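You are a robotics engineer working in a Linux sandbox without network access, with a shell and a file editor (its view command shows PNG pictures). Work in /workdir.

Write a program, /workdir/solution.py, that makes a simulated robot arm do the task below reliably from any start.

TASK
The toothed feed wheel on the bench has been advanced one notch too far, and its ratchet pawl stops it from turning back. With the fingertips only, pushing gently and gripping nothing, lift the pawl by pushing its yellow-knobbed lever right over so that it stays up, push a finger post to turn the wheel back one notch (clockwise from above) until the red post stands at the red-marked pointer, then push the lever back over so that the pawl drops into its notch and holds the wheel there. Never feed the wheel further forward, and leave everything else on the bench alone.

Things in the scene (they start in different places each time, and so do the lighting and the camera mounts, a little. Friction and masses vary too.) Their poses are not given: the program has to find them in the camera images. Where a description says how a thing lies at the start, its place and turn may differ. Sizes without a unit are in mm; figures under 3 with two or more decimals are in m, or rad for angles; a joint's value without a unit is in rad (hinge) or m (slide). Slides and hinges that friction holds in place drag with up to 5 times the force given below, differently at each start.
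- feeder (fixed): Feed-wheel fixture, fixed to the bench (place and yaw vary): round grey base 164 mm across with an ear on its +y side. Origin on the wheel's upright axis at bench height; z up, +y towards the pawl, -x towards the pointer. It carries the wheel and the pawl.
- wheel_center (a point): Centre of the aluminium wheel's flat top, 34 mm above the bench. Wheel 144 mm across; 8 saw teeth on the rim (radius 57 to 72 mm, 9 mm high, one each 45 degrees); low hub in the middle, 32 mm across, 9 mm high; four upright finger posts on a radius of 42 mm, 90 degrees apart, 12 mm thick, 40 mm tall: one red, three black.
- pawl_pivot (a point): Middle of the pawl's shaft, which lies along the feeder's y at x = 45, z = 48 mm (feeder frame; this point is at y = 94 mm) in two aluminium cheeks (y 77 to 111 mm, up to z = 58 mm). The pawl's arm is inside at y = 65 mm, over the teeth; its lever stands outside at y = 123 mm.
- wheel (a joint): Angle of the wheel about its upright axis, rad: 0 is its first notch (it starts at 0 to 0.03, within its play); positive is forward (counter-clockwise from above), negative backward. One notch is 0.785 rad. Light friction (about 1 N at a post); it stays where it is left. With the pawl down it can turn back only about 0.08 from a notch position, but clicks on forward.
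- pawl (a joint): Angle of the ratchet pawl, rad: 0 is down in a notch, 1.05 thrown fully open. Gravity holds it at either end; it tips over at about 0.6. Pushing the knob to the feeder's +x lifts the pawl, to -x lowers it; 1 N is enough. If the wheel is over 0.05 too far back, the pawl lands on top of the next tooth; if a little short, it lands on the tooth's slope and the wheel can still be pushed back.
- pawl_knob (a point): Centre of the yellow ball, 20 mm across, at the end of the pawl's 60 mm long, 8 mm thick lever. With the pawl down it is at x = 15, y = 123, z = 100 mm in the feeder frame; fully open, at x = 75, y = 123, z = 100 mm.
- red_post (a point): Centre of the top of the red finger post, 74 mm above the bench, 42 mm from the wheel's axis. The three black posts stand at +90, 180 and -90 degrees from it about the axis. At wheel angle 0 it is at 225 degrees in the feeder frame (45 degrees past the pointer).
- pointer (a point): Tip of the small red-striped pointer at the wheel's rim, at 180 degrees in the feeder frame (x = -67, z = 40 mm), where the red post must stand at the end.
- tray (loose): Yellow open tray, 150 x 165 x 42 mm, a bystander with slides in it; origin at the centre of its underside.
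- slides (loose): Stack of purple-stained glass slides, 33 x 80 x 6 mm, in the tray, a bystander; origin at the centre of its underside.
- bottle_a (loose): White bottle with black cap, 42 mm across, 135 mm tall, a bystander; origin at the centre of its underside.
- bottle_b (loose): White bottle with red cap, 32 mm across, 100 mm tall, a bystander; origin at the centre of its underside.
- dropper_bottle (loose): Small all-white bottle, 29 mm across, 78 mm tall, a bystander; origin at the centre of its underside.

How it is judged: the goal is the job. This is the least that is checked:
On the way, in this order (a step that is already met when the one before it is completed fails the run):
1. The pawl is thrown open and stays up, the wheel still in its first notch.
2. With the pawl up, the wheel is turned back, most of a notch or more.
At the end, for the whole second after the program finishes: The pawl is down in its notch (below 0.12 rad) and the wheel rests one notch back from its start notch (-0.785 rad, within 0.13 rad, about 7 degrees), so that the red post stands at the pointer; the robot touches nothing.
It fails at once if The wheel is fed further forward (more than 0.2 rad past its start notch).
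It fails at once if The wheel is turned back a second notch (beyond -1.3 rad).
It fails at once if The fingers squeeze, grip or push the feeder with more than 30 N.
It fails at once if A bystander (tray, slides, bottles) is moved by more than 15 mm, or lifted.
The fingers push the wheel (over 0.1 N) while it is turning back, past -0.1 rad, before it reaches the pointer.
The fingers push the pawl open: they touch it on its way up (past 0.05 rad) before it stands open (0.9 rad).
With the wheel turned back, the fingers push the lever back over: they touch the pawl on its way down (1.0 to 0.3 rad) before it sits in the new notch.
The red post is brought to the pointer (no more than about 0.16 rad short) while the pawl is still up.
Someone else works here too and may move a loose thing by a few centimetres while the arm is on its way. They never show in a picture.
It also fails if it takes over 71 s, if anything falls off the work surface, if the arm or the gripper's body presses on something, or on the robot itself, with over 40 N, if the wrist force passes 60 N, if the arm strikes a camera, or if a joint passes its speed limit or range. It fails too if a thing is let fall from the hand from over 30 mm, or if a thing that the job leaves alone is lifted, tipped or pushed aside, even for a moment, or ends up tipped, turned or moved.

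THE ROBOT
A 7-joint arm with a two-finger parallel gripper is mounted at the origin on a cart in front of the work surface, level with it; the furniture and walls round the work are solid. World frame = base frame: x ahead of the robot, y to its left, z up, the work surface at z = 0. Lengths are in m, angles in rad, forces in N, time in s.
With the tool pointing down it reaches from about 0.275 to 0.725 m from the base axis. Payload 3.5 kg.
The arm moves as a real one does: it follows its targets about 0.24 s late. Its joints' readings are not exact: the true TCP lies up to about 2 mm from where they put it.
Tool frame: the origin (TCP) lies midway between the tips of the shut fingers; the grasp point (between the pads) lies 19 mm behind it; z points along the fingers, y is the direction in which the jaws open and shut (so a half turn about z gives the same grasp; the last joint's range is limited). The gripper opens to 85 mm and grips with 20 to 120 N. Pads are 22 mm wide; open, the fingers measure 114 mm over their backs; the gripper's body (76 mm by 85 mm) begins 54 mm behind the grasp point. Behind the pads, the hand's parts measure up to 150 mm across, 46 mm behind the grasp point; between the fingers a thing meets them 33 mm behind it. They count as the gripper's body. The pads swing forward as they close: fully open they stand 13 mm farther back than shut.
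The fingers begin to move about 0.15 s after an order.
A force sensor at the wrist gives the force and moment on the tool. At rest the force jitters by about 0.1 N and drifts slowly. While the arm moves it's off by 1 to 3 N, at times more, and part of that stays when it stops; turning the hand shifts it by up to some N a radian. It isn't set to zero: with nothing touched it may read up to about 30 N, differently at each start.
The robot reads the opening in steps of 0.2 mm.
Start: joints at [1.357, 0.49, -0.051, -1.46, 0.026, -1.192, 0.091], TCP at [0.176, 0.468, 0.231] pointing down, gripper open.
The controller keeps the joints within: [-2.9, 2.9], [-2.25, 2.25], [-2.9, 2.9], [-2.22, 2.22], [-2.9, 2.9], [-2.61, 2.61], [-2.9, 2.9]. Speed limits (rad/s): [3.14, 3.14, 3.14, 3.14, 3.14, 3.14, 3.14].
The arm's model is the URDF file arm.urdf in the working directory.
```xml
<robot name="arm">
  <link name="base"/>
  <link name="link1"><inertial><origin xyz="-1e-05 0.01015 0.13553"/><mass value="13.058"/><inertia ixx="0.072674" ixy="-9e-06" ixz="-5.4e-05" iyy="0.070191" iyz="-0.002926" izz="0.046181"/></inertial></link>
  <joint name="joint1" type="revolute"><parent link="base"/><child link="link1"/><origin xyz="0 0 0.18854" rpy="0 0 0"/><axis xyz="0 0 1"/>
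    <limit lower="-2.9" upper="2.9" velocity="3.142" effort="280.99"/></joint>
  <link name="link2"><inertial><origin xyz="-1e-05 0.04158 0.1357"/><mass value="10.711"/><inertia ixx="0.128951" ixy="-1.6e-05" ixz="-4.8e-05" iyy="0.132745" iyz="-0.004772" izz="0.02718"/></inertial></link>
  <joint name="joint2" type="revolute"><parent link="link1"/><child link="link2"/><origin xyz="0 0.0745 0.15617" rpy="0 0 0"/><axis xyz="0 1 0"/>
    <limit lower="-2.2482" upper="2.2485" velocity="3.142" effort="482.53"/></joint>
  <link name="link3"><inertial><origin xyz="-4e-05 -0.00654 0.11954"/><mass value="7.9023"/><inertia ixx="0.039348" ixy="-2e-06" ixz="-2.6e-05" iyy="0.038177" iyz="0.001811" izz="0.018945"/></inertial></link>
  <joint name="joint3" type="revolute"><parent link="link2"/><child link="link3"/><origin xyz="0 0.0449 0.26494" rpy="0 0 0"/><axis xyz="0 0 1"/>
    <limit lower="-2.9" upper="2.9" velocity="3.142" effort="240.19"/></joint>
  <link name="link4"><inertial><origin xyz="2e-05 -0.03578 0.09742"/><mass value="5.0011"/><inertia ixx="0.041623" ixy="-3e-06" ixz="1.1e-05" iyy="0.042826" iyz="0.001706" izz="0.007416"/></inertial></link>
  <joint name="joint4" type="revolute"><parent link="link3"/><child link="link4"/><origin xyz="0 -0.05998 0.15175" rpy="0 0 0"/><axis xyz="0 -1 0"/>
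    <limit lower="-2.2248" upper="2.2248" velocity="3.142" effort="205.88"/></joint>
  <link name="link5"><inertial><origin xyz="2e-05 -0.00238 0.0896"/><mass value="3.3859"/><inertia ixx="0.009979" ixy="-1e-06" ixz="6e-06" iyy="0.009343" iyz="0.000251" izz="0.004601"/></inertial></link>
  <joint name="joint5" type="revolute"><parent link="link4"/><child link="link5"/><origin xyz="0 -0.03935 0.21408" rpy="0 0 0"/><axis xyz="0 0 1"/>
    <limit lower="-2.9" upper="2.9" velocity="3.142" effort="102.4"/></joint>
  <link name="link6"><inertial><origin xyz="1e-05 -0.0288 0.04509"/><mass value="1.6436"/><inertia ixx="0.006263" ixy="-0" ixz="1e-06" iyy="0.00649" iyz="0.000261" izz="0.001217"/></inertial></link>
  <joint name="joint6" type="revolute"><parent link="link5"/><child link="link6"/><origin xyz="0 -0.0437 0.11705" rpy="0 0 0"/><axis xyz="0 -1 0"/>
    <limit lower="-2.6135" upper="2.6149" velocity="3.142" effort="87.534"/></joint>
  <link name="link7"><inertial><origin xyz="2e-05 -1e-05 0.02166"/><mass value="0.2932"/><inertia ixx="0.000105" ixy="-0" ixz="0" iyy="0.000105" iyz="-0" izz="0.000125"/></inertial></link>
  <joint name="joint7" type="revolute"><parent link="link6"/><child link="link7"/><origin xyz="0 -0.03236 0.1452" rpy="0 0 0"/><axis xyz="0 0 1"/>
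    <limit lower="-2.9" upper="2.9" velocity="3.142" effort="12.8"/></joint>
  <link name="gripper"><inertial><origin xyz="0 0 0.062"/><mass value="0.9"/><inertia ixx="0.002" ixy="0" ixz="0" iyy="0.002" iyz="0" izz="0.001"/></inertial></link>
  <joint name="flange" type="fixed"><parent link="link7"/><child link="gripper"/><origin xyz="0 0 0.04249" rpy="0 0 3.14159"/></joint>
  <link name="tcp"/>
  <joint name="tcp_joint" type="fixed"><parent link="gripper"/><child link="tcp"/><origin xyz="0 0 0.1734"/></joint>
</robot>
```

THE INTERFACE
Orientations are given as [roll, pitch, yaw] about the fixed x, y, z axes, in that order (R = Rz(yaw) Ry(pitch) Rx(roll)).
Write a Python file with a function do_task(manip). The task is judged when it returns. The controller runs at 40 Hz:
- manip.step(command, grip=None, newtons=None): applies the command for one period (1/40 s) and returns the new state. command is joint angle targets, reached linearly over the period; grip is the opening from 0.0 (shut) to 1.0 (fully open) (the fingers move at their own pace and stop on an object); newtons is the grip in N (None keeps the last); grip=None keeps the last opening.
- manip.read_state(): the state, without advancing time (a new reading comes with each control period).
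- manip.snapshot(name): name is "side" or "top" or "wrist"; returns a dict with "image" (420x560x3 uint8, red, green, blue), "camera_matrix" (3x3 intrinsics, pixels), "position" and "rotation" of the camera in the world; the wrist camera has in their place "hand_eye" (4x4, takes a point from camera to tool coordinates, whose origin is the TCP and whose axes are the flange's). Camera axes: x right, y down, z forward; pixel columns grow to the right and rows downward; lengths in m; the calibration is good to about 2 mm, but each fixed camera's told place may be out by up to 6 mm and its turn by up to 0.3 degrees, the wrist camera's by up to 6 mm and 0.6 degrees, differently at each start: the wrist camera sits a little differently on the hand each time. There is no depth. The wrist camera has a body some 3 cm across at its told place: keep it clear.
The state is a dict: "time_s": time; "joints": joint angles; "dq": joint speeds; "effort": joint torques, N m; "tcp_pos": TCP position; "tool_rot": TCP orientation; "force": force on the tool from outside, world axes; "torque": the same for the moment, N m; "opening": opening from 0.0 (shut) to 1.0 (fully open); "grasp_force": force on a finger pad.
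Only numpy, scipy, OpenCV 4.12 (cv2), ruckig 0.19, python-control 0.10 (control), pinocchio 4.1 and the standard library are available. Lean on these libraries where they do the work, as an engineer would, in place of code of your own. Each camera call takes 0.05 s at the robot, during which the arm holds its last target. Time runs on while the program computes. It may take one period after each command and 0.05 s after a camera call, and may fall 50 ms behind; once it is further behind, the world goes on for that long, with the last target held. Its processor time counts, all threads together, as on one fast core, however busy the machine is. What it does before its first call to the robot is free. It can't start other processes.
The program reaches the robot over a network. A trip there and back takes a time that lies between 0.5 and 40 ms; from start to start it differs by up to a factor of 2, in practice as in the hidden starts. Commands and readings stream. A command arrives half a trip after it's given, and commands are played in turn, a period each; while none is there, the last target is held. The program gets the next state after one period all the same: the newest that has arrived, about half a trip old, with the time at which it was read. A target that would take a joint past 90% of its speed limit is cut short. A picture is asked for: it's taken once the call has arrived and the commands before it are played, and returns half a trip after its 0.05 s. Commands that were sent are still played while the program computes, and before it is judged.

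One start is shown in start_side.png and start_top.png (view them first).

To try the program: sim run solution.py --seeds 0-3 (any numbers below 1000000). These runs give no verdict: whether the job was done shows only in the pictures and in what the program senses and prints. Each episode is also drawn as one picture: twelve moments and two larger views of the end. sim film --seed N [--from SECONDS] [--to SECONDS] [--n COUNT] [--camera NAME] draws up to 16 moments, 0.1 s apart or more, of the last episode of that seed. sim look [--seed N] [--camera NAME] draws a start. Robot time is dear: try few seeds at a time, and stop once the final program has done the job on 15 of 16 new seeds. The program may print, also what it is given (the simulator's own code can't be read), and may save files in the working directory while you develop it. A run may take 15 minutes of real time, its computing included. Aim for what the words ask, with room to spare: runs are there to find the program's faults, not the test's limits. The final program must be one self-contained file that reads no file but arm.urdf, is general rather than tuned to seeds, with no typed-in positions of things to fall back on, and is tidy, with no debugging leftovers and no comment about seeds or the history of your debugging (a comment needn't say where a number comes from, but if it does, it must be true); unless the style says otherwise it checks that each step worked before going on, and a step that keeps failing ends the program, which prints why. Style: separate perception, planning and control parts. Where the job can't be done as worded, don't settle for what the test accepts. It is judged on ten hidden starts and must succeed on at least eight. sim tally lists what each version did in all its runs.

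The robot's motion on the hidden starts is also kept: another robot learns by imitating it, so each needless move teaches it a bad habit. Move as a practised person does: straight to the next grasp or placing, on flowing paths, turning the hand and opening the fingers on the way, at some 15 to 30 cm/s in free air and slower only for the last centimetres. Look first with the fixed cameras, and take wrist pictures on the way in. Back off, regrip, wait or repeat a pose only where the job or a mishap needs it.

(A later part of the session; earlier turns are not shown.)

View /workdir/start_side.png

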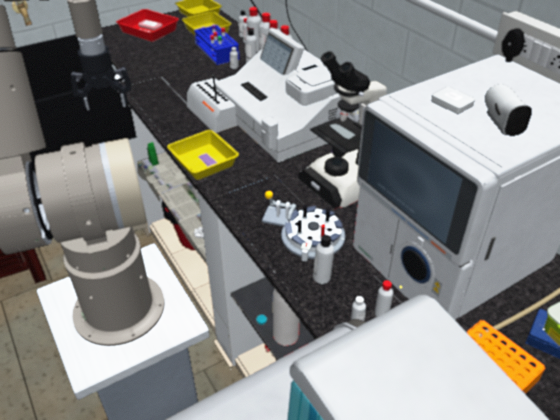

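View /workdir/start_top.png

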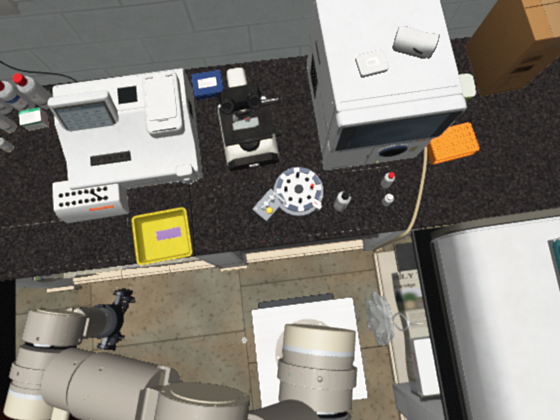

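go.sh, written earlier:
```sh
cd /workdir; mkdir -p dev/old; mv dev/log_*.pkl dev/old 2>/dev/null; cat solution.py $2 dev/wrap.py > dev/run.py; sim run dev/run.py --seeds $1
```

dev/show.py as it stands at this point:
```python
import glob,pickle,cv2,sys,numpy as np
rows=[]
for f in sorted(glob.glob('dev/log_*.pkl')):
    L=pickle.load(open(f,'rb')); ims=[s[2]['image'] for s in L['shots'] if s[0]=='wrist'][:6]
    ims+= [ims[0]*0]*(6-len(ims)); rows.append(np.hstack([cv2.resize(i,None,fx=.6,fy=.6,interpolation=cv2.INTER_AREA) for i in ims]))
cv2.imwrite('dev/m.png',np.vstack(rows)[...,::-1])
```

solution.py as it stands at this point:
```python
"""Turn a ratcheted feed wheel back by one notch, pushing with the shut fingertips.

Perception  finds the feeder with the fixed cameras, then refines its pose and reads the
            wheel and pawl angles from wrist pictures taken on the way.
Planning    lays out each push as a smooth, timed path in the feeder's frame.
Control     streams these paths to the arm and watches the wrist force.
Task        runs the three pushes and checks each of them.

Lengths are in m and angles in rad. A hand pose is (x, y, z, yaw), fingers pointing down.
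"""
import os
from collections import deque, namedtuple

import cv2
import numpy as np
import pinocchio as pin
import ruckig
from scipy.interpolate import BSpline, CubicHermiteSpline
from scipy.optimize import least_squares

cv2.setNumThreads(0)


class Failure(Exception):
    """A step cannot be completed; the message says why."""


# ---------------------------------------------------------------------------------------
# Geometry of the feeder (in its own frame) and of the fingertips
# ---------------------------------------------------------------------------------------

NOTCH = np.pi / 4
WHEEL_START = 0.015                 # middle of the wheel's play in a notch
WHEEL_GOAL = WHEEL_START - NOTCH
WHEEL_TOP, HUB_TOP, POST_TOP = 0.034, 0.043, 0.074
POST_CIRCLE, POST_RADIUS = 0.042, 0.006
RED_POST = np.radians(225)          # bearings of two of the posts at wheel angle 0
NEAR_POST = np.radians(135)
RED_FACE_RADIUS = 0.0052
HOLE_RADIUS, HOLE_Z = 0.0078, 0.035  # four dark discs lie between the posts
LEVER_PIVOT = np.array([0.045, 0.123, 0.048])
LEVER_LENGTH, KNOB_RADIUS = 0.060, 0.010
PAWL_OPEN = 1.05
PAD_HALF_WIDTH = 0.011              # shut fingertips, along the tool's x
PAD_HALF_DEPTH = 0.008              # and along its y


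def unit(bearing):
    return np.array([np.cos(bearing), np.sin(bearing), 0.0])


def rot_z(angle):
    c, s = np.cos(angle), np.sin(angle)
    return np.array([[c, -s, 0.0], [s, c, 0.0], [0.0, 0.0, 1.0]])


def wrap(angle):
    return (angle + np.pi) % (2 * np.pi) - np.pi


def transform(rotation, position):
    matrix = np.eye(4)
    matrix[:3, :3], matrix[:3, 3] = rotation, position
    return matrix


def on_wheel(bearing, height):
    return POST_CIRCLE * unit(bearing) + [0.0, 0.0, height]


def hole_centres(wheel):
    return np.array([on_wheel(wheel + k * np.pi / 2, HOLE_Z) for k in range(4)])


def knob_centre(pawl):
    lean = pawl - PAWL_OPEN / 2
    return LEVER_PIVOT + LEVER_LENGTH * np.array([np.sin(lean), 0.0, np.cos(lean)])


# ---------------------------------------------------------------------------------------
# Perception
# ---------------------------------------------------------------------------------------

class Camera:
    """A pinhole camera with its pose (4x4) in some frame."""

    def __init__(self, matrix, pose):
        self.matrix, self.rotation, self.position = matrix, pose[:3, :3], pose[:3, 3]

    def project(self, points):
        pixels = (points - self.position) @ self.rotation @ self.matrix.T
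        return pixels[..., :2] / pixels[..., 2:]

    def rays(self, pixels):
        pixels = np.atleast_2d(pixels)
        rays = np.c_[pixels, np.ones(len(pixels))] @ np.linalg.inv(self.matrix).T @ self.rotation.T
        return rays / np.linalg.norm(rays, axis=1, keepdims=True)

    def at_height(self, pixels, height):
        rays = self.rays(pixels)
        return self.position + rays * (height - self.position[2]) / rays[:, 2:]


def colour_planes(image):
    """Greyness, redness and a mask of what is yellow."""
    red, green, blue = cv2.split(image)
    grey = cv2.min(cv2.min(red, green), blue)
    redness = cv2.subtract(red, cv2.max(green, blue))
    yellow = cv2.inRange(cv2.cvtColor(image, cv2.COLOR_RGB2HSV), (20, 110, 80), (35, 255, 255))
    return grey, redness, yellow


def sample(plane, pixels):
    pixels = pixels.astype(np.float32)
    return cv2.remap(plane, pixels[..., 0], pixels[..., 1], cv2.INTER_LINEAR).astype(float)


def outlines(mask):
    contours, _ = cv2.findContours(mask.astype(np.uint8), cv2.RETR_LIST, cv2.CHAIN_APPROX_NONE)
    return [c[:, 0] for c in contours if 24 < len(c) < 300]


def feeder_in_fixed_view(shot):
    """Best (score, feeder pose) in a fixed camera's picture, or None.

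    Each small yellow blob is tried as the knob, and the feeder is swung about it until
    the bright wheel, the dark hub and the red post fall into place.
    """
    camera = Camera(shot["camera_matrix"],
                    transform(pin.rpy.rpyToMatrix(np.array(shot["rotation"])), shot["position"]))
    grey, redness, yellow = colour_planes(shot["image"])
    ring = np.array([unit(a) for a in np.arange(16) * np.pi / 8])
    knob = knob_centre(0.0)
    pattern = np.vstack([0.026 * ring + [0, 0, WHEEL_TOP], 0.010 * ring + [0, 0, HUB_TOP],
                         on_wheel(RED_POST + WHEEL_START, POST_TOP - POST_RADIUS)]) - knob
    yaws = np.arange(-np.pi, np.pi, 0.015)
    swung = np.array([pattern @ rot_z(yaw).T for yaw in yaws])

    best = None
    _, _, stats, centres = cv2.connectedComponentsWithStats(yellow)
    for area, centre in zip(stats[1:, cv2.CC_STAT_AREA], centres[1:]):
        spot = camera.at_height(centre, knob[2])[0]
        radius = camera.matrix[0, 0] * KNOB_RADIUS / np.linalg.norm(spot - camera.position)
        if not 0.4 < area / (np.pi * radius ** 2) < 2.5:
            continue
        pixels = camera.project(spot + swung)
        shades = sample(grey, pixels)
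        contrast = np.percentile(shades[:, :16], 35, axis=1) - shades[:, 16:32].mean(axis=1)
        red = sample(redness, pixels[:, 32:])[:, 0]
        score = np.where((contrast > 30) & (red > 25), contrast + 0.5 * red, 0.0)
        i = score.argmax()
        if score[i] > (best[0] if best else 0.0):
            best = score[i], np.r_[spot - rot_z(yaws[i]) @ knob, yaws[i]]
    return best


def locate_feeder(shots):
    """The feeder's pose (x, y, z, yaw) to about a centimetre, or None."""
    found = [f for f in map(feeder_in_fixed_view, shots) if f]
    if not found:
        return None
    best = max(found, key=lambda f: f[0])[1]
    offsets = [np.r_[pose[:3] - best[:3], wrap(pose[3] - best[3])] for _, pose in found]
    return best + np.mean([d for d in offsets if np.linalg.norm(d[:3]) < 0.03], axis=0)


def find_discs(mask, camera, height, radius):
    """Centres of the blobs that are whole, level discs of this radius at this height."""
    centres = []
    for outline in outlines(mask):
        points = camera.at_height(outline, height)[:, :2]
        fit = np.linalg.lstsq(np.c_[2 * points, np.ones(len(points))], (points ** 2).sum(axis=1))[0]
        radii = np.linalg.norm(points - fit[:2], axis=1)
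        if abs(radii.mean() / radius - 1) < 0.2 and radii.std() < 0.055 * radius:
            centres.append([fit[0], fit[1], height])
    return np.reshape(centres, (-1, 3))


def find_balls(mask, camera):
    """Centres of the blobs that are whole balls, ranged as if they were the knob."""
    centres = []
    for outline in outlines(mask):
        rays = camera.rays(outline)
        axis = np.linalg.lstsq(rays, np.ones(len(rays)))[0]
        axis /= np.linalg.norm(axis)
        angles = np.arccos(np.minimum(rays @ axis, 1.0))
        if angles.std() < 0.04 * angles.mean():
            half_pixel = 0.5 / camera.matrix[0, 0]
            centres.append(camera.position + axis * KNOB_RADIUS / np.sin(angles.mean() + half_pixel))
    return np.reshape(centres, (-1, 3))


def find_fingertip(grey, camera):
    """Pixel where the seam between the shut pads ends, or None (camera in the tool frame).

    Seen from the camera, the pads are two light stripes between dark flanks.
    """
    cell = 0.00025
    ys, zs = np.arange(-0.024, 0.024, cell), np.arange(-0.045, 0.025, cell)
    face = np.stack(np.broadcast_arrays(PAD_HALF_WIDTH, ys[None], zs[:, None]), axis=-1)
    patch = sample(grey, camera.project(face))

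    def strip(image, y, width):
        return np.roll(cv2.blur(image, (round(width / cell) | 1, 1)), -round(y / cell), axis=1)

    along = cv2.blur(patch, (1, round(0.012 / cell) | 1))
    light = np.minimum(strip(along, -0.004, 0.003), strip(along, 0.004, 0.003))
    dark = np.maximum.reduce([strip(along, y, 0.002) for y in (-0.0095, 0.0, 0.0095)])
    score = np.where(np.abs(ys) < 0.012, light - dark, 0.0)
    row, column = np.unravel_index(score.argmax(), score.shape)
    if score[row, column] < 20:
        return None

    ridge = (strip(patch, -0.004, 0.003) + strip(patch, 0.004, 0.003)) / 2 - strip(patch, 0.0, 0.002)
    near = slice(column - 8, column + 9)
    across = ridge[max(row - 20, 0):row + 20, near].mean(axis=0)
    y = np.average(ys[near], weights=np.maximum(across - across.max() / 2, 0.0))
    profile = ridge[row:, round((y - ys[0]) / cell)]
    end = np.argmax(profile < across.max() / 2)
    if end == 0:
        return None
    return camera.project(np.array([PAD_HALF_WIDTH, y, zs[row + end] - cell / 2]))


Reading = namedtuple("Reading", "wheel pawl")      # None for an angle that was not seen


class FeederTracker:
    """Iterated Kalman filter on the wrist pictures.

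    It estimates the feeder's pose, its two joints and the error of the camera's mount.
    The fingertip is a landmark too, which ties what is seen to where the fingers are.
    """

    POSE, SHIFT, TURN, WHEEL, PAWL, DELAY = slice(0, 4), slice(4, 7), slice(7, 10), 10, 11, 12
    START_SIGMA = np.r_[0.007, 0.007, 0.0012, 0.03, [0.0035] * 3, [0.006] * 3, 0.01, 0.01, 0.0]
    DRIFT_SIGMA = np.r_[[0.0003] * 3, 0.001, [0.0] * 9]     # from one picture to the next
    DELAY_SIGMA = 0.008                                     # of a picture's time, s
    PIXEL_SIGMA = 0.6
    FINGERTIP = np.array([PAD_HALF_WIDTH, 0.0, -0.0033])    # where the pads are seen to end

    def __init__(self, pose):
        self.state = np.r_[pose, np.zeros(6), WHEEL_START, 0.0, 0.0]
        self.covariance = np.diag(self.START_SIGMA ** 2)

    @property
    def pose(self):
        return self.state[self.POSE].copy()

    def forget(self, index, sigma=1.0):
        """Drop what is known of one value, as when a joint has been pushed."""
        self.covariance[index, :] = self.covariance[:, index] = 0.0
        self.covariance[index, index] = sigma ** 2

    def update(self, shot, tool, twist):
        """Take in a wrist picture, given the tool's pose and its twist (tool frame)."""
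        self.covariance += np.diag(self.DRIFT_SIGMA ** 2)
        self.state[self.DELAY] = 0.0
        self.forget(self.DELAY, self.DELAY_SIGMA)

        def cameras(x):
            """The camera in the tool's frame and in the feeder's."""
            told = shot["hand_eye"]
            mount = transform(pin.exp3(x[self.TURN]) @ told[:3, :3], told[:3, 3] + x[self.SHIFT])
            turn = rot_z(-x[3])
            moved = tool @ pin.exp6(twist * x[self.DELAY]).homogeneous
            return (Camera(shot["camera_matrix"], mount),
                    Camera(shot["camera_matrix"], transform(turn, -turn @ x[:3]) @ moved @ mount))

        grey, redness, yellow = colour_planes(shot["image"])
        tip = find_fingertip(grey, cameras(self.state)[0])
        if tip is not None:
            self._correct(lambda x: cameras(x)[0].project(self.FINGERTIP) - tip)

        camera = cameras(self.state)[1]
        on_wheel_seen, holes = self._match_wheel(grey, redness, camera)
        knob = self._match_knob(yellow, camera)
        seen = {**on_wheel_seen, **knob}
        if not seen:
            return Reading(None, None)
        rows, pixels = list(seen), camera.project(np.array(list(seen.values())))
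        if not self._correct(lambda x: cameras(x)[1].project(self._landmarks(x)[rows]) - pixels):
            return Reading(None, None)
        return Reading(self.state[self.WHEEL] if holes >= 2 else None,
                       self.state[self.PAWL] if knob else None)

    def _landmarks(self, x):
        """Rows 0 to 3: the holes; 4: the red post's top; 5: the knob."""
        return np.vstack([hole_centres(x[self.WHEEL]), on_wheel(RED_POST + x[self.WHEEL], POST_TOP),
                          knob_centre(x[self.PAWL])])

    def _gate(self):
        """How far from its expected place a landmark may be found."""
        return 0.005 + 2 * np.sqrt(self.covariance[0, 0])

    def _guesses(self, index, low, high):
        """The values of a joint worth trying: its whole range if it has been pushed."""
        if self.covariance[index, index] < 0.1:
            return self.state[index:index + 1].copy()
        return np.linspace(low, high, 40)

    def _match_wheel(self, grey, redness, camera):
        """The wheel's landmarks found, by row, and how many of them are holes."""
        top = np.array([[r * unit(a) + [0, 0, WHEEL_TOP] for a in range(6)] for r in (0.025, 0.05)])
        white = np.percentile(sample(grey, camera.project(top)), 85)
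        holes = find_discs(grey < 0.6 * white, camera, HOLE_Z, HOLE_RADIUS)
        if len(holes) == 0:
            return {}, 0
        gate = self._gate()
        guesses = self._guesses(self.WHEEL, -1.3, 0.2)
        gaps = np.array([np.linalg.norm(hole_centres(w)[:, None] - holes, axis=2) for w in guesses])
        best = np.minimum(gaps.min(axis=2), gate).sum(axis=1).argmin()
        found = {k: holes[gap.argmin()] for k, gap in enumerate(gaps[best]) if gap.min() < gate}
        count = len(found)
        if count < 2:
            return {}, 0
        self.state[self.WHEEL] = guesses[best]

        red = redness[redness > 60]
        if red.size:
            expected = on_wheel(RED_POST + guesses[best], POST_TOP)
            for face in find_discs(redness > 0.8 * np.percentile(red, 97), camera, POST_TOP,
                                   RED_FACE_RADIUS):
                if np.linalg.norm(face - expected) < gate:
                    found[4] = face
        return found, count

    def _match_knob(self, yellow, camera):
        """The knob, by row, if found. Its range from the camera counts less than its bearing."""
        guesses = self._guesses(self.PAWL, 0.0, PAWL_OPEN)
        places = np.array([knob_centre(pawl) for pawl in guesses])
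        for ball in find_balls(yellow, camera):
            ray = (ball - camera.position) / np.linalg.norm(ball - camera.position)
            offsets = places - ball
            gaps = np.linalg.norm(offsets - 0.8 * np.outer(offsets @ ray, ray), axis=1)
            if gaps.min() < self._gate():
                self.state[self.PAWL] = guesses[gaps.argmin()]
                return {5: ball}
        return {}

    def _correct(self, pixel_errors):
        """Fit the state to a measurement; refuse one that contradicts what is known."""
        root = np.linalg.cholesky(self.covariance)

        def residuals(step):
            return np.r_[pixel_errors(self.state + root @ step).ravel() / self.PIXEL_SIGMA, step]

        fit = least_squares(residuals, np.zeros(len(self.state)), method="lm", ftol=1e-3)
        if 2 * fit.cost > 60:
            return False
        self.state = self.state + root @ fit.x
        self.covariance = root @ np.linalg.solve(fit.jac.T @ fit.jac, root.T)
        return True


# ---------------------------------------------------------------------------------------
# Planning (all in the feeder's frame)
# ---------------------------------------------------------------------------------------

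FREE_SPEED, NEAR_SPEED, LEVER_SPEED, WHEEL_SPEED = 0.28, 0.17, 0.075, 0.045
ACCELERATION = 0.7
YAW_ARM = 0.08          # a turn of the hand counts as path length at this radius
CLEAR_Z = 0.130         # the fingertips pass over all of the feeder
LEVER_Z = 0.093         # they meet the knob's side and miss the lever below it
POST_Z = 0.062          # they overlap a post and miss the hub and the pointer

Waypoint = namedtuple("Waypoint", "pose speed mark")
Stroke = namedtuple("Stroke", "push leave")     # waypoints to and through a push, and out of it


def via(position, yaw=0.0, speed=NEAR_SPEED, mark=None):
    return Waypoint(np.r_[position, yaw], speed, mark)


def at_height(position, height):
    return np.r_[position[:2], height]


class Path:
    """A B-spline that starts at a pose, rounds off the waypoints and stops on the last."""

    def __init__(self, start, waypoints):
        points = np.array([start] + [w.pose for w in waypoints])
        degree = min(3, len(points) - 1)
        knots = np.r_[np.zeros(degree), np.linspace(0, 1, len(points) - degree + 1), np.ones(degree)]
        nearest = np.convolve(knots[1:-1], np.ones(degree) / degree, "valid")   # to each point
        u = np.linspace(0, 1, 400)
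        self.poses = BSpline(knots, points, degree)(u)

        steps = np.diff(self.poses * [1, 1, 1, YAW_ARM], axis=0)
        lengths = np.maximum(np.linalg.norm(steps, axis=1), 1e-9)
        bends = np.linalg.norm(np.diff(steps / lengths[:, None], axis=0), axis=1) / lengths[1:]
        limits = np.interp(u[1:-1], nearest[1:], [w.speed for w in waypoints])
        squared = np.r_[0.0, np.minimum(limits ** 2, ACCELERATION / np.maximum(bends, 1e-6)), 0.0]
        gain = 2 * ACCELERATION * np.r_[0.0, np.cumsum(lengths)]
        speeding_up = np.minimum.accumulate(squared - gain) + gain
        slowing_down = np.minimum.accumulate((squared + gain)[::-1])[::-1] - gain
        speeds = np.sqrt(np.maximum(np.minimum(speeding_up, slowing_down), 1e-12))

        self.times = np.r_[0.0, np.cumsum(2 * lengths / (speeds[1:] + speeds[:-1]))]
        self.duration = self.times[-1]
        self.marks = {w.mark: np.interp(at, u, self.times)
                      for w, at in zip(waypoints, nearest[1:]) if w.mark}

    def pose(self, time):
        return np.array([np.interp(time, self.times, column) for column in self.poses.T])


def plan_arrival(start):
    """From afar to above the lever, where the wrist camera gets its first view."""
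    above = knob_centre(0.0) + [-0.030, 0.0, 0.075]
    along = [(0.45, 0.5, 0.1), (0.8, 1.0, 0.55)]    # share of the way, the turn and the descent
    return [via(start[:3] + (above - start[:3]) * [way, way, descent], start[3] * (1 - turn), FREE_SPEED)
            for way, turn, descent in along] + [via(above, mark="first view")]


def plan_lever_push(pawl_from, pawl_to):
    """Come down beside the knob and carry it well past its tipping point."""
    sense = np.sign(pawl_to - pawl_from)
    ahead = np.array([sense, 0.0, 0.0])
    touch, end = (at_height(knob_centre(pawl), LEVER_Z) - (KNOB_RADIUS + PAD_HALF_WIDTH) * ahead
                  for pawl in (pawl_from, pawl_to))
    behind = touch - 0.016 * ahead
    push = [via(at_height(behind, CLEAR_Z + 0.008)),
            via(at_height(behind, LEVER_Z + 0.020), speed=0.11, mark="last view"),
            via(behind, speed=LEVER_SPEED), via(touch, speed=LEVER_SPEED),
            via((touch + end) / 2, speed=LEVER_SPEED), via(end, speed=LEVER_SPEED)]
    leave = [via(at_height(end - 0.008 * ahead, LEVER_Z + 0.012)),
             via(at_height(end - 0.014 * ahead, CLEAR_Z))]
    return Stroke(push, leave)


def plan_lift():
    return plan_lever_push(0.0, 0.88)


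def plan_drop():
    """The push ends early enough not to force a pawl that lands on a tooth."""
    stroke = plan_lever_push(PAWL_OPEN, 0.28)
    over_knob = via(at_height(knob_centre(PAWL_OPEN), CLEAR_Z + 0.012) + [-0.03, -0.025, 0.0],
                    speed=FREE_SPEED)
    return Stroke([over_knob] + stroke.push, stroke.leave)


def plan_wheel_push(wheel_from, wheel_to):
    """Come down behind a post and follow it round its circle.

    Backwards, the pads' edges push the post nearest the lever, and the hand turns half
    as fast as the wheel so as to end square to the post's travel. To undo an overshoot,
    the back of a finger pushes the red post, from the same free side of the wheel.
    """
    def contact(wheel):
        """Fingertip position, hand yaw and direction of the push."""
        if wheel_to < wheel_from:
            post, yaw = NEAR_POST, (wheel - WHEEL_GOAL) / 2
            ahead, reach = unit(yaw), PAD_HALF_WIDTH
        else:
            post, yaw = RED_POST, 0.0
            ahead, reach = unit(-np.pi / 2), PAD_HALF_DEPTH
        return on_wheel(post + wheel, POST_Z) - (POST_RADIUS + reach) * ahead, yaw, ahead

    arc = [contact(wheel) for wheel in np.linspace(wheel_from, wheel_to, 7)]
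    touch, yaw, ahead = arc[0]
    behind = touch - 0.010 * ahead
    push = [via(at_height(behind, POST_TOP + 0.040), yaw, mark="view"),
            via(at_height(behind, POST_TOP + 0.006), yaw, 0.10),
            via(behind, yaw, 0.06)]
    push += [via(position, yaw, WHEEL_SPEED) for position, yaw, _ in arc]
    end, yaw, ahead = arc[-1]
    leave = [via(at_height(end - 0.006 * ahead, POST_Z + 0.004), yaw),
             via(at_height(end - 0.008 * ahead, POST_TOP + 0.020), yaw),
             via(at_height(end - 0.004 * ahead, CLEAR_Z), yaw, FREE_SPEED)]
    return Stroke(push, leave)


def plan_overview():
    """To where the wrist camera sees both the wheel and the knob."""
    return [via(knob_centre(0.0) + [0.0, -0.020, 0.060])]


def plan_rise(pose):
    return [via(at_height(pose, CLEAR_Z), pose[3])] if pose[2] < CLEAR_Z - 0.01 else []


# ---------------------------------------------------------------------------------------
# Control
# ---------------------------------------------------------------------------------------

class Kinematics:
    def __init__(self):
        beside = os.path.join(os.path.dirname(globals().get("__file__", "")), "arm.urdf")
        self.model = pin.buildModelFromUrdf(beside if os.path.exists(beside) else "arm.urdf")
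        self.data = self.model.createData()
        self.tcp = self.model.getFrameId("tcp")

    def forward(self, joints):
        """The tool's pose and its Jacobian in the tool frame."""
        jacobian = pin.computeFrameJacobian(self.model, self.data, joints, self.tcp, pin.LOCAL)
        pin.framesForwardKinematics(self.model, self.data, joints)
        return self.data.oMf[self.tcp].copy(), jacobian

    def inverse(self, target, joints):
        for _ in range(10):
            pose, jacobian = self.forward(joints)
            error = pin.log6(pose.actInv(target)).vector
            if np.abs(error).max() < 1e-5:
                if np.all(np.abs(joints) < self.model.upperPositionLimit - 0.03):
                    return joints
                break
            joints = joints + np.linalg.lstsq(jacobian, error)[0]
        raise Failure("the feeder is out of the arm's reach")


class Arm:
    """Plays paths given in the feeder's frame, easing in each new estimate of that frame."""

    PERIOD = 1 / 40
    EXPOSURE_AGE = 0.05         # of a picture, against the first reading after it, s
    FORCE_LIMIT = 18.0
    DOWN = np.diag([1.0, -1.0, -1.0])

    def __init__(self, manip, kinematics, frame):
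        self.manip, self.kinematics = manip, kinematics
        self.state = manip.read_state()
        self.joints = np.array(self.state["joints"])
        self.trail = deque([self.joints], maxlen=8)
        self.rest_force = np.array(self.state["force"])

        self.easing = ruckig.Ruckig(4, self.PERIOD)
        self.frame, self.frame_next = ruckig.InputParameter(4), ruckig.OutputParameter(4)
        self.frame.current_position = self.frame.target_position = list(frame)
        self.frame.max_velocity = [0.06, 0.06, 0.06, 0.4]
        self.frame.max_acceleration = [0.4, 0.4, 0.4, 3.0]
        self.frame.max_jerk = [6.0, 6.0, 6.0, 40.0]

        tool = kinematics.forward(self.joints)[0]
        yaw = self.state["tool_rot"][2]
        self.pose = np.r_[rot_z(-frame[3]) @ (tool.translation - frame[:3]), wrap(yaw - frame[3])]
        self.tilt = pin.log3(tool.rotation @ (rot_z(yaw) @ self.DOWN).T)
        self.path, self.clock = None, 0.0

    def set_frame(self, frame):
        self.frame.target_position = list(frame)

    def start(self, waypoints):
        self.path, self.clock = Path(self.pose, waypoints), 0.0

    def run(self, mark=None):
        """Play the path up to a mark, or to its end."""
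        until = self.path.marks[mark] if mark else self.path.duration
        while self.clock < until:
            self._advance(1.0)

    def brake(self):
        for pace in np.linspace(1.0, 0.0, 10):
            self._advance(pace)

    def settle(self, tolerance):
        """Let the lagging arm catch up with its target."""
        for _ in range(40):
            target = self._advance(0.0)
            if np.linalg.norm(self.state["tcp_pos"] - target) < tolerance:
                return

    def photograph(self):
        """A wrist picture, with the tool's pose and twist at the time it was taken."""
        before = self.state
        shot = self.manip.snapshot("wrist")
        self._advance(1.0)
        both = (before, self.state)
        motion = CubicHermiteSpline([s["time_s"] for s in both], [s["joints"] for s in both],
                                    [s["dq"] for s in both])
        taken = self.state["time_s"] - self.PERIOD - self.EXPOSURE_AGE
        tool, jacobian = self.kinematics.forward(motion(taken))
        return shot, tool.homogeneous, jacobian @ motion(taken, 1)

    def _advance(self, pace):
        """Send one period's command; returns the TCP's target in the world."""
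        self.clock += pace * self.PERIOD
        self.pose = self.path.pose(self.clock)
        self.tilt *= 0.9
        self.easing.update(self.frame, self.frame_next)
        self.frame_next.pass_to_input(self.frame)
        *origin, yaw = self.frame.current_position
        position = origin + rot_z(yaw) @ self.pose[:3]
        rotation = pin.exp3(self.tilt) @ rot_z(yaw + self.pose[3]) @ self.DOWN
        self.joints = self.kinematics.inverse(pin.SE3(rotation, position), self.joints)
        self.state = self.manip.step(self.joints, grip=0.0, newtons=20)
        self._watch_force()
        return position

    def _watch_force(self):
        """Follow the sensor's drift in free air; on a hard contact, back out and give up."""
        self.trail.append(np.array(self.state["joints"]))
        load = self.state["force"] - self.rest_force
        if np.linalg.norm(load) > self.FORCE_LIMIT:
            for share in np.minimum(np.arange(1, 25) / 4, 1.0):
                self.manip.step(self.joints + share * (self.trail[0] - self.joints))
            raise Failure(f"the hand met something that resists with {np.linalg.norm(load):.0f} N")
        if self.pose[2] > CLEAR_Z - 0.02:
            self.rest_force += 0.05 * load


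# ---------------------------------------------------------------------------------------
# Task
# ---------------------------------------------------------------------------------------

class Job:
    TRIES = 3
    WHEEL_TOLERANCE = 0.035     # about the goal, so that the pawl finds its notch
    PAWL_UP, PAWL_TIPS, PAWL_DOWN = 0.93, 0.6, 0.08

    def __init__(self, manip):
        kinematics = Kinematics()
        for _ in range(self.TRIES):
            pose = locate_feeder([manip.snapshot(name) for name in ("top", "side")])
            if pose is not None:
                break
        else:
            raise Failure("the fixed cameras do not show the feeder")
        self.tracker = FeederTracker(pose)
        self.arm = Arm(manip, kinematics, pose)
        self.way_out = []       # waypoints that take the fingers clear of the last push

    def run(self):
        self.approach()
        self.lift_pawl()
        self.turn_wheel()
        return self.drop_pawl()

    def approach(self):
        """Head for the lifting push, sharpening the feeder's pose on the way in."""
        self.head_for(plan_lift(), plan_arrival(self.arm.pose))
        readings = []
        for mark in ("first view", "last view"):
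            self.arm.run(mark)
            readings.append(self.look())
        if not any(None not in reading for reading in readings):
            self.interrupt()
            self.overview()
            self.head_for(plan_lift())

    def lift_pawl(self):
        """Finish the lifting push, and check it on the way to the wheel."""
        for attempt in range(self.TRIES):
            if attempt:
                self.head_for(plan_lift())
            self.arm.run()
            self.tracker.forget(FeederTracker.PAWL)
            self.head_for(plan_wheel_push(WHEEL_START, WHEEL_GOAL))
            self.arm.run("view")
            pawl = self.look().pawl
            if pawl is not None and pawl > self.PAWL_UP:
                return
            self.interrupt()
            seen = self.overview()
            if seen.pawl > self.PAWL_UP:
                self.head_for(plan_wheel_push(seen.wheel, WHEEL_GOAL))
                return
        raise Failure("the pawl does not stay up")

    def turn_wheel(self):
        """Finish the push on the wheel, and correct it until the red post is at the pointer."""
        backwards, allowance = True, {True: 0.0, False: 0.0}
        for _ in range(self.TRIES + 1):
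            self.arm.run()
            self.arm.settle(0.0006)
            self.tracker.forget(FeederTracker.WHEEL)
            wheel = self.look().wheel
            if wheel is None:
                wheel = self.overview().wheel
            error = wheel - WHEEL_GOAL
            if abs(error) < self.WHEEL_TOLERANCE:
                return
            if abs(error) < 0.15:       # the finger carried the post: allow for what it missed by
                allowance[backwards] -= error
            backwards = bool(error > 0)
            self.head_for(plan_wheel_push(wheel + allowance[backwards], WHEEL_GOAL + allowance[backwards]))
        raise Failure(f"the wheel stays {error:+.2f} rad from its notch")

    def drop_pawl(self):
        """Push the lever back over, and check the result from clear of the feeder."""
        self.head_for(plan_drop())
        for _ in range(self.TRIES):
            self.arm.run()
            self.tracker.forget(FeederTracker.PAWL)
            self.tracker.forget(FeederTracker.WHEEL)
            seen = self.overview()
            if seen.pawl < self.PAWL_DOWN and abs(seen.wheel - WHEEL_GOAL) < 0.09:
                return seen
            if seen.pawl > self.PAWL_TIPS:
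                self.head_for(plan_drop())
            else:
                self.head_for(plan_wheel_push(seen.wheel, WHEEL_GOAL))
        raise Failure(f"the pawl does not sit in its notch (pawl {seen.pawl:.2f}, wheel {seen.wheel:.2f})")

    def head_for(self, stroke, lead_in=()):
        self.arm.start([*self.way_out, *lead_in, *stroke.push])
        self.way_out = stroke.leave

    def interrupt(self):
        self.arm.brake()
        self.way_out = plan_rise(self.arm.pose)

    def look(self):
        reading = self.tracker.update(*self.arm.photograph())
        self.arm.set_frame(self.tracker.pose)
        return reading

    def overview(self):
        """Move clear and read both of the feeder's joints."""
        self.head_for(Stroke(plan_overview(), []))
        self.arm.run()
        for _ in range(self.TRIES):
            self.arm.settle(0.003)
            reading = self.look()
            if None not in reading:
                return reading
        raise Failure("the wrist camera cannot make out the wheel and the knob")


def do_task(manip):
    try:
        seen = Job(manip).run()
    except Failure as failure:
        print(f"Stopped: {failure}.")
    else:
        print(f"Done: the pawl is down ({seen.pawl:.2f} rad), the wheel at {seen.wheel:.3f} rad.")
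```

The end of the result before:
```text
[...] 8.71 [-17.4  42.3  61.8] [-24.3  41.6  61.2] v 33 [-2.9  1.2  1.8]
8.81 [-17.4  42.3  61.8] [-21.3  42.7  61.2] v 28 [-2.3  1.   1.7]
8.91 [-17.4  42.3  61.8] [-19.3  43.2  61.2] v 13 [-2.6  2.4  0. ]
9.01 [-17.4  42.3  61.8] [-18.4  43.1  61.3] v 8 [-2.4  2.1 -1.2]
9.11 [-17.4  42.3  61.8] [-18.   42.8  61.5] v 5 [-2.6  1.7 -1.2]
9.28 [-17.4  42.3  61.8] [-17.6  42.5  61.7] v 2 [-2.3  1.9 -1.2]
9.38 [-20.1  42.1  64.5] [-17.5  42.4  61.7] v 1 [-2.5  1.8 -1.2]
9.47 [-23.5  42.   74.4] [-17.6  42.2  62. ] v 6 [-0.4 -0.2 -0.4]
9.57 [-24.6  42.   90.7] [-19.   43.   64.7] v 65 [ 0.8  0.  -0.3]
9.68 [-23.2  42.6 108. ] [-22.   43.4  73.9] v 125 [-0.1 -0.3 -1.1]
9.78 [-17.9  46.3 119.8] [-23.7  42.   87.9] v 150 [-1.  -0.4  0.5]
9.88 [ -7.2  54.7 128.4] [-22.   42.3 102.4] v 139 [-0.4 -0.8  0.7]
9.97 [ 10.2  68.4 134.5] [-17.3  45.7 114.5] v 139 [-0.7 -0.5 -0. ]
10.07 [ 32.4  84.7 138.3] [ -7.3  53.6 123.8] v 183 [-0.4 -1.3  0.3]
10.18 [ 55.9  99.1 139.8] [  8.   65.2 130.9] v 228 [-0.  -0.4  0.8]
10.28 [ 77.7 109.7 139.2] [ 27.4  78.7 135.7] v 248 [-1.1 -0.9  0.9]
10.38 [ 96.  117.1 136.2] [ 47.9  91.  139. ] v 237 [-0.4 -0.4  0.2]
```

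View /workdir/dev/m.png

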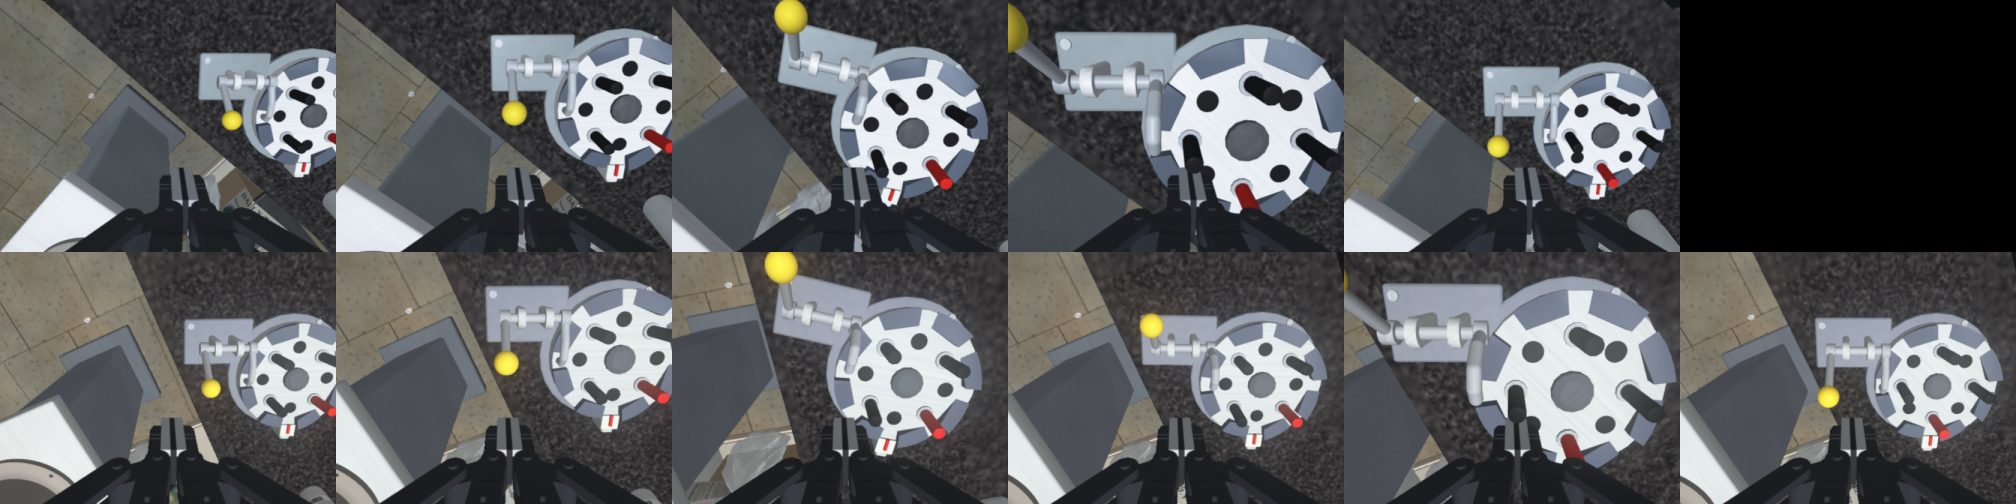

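```bash
cd /workdir; python - <<'E'
s=open('solution.py').read()
def rep(a,b):
    global s
    assert s.count(a)==1,a
    s=s.replace(a,b)
rep('''        on_wheel_seen, holes = self._match_wheel(grey, redness, camera)
        knob = self._match_knob(yellow, camera)
        seen = {**on_wheel_seen, **knob}
''','''        wheel, knob = self._match_wheel(grey, redness, camera), self._match_knob(yellow, camera)
        seen = {**wheel, **knob}
''')
rep("if holes >= 2 else None","if wheel else None")
rep('''"""The wheel's landmarks found, by row, and how many of them are holes."""''','''"""The wheel's landmarks, by row, if at least two are found."""''')
rep("0.6 * white","0.65 * white")
rep('''            return {}, 0
        gate''','''            return {}
        gate''')
rep('''        count = len(found)
        if count < 2:
            return {}, 0
        self.state[self.WHEEL] = guesses[best]

''','''
''')
rep('''        return found, count
''','''        if len(found) < 2:
            return {}
        self.state[self.WHEEL] = guesses[best]
        return found
''')
rep('''    return plan_lever_push(0.0, 0.88)
''','''    """The way out leads towards the wheel, past a good view of the raised knob."""
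    stroke = plan_lever_push(0.0, 0.88)
    return Stroke(stroke.push, stroke.leave + [via([0.0, 0.085, CLEAR_Z - 0.005], mark="check")])
''')
rep('self.arm.run("view")','self.arm.run("check")')
rep('''    as fast as the wheel so as to end square to the post's travel. To undo an overshoot,
    the back of a finger pushes the red post, from the same free side of the wheel.
''','''    as fast as the wheel so as to end square to the post's travel. To undo an overshoot,
    the back of a finger pushes the red post, from the same free side of the wheel.
    The finger shifts sideways as the post turns, so that the two roll and do not rub.
''')
rep('''            ahead, reach = unit(yaw), PAD_HALF_WIDTH
''','''            heading, reach = yaw, PAD_HALF_WIDTH
''')
rep('''            ahead, reach = unit(-np.pi / 2), PAD_HALF_DEPTH
        return on_wheel(post + wheel, POST_Z) - (POST_RADIUS + reach) * ahead, yaw, ahead
''','''            heading, reach = -np.pi / 2, PAD_HALF_DEPTH
        offset = [POST_RADIUS + reach, POST_RADIUS * (wheel - WHEEL_GOAL - yaw), 0.0]
        return on_wheel(post + wheel, POST_Z) - rot_z(heading) @ offset, yaw, unit(heading)
''')
rep('''    behind = touch - 0.010 * ahead
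    push = [via(at_height(behind, POST_TOP + 0.040), yaw, mark="view"),
            via(at_height(behind, POST_TOP + 0.006), yaw, 0.10),
            via(behind, yaw, 0.06)]
''','''    behind = touch - 0.011 * ahead
    push = [via(at_height(behind, POST_TOP + 0.040), yaw),
            via(at_height(behind, POST_TOP + 0.004), yaw, 0.12),
            via(behind, yaw, 0.06), via((behind + touch) / 2, yaw, WHEEL_SPEED)]
''')
rep('''    def settle(self, tolerance):
        """Let the lagging arm catch up with its target."""
        for _ in range(40):
            target = self._advance(0.0)
            if np.linalg.norm(self.state["tcp_pos"] - target) < tolerance:
                return
''','''    def settle(self, speed):
        """Let the lagging arm catch up, until the fingertips are slower than this."""
        for _ in range(40):
            self._advance(0.0)
            jacobian = self.kinematics.forward(self.joints)[1]
            if np.linalg.norm(jacobian[:3] @ self.state["dq"]) < speed:
                return
''')
rep('''"""Send one period's command; returns the TCP's target in the world."""''','''"""Send one period's command, moving along the path at this share of its speed."""''')
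rep('''        self._watch_force()
        return position
''','''        self._watch_force()
''')
rep("self.arm.settle(0.0006)","self.arm.settle(0.005)")
rep("self.arm.settle(0.003)","self.arm.settle(0.03)")
open('solution.py','w').write(s)
E
bash dev/go.sh 2-5; python dev/show.py
python - <<'E'
import glob,pickle,sys; sys.path.insert(0,'dev')
import cv2,numpy as np
L=pickle.load(open(sorted(glob.glob('dev/log_*.pkl'))[0],'rb'))
a=cv2.resize(L['shots'][0][2]['image'][40:240,100:360],None,fx=3,fy=3,interpolation=cv2.INTER_CUBIC); b=cv2.resize(L['shots'][1][2]['image'][20:220,160:420],None,fx=3,fy=3,interpolation=cv2.INTER_CUBIC)
cv2.imwrite('dev/m2.png',np.hstack([a,b])[...,::-1])
E
```

View /workdir/dev/m.png

View /workdir/dev/m2.png

```text
seed 2: ran (11.87 s)
  peaks (forces smoothed over 0.04 s; joint_speed as a share of its limit): {'wrist_N': 5.56, 'joint_speed': 0.27}
  printed:
    t=2.19 [ 0.013 -0.001] [503.1 -44.2  -0.1 665.2   2.9  -1.4  -0.5] delay -2 v 237 cpu 32
    t=2.70 [ 0.013 -0.001] [502.7 -42.6  -0.2 667.8   2.9  -1.3  -0.9] delay -2 v 152 cpu 26
    t=4.57 [0.013 1.045] [502.8 -42.7  -0.4 667.1   3.6  -1.1  -1.7] delay -9 v 155 cpu 26
    t=7.08 [-0.77   nan] [502.9 -42.8  -0.3 667.2   3.5  -1.1  -1.6] delay -0 v 3 cpu 26
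    t=10.57 [-0.779 -0.004] [502.7 -42.5  -0.4 668.4   3.7  -1.4  -1.2] delay 3 v 25 cpu 20
    Done: the pawl is down (-0.00 rad), the wheel at -0.779 rad.
seed 3: ran (17.09 s)
  peaks (forces smoothed over 0.04 s; joint_speed as a share of its limit): {'wrist_N': 3.38, 'joint_speed': 0.32}
  printed:
    t=2.14 [ 0.006 -0.003] [ 477.9   48.4   -0.1 1491.2    0.1   -1.2   -0.3] delay 1 v 222 cpu 31
    t=2.63 [ 0.004 -0.003] [ 477.5   50.1   -0.1 1491.2   -0.4   -1.4    0.2] delay -2 v 143 cpu 28
    t=4.50 [0.003 1.05 ] [ 477.6   49.7    0.3 1491.1   -0.9   -1.5    1. ] delay -8 v 150 cpu 25
    t=7.06 [0.017   nan] [ 477.8   49.2    0.5 1488.9   -0.9   -1.7    1.7] delay 0 v 4 cpu 22
    t=10.00 [-0.004    nan] [ 477.9   50.     0.4 1489.    -0.8   -1.8    2. ] delay -0 v 4 cpu 23
    t=12.89 [0.001   nan] [ 477.9   50.1    0.1 1489.2   -0.4   -1.8    2.3] delay -0 v 1 cpu 20
    t=15.78 [0.008   nan] [ 477.9   50.    -0.2 1489.7   -0.1   -1.8    2.7] delay -1 v 2 cpu 22
    Stopped: the wheel stays +0.78 rad from its notch.
seed 4: ran (16.71 s)
  peaks (forces smoothed over 0.04 s; joint_speed as a share of its limit): {'wrist_N': 3.55, 'joint_speed': 0.3}
  printed:
    t=1.86 [0.018 0.001] [476.5  66.6  -0.6 933.6  -1.6  -1.4  -4.8] delay -1 v 232 cpu 27
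    t=2.35 [ 0.017 -0.   ] [477.   66.3  -0.8 933.6  -1.1  -1.3  -5.8] delay -4 v 148 cpu 28
    t=4.22 [0.016 1.052] [477.   66.   -0.5 933.2  -1.7  -1.2  -5.3] delay -9 v 154 cpu 20
    t=6.71 [0.018   nan] [476.8  66.   -0.4 931.3  -1.8  -1.   -5.4] delay -0 v 4 cpu 26
    t=9.62 [0.002   nan] [477.   66.   -0.4 931.3  -1.8  -0.9  -5.7] delay 0 v 4 cpu 23
    t=12.51 [0.007   nan] [477.   65.9  -0.2 931.2  -1.8  -0.9  -5.6] delay -0 v 4 cpu 23
    t=15.40 [0.003   nan] [477.4  66.3  -0.3 931.3  -1.2  -0.8  -5.7] delay 0 v 4 cpu 25
    Stopped: the wheel stays +0.77 rad from its notch.
seed 5: ran (20.47 s)
  peaks (forces smoothed over 0.04 s; joint_speed as a share of its limit): {'wrist_N': 3.35, 'joint_speed': 0.31}
  printed:
    t=2.03 [ 0.01  -0.002] [480.8   1.4  -0.2 725.8  -3.8  -2.4  -3.7] delay -1 v 228 cpu 33
    t=2.52 [ 0.005 -0.003] [480.5   0.3  -0.1 726.9  -5.7  -2.6  -2.7] delay 6 v 147 cpu 26
    t=4.38 [0.004 1.049] [480.8   0.6  -0.1 727.5  -5.1  -2.6  -3. ] delay 2 v 149 cpu 28
    t=6.90 [0.042   nan] [481.2   0.8  -0.  728.4  -5.5  -2.8  -2.9] delay 0 v 4 cpu 26
    t=9.83 [0.034   nan] [481.4   1.    0.1 727.8  -5.6  -2.6  -3. ] delay 0 v 2 cpu 27
    t=12.75 [0.027   nan] [481.4   0.9   0.2 727.8  -5.6  -2.5  -3.2] delay -0 v 2 cpu 27
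    t=15.67 [-0.763    nan] [481.3   0.9  -0.  728.   -5.5  -2.5  -3.3] delay 0 v 4 cpu 23
    t=19.16 [-0.763 -0.013] [481.3   1.2  -0.2 728.9  -5.2  -2.7  -3. ] delay 4 v 26 cpu 29
    Done: the pawl is down (-0.01 rad), the wheel at -0.763 rad.
seed 2 drawn, picture: /workdir/pics/film_10_2.png
seed 3 drawn, picture: /workdir/pics/film_10_3.png
seed 4 drawn, picture: /workdir/pics/film_10_4.png
seed 5 drawn, picture: /workdir/pics/film_10_5.png
4 run
```

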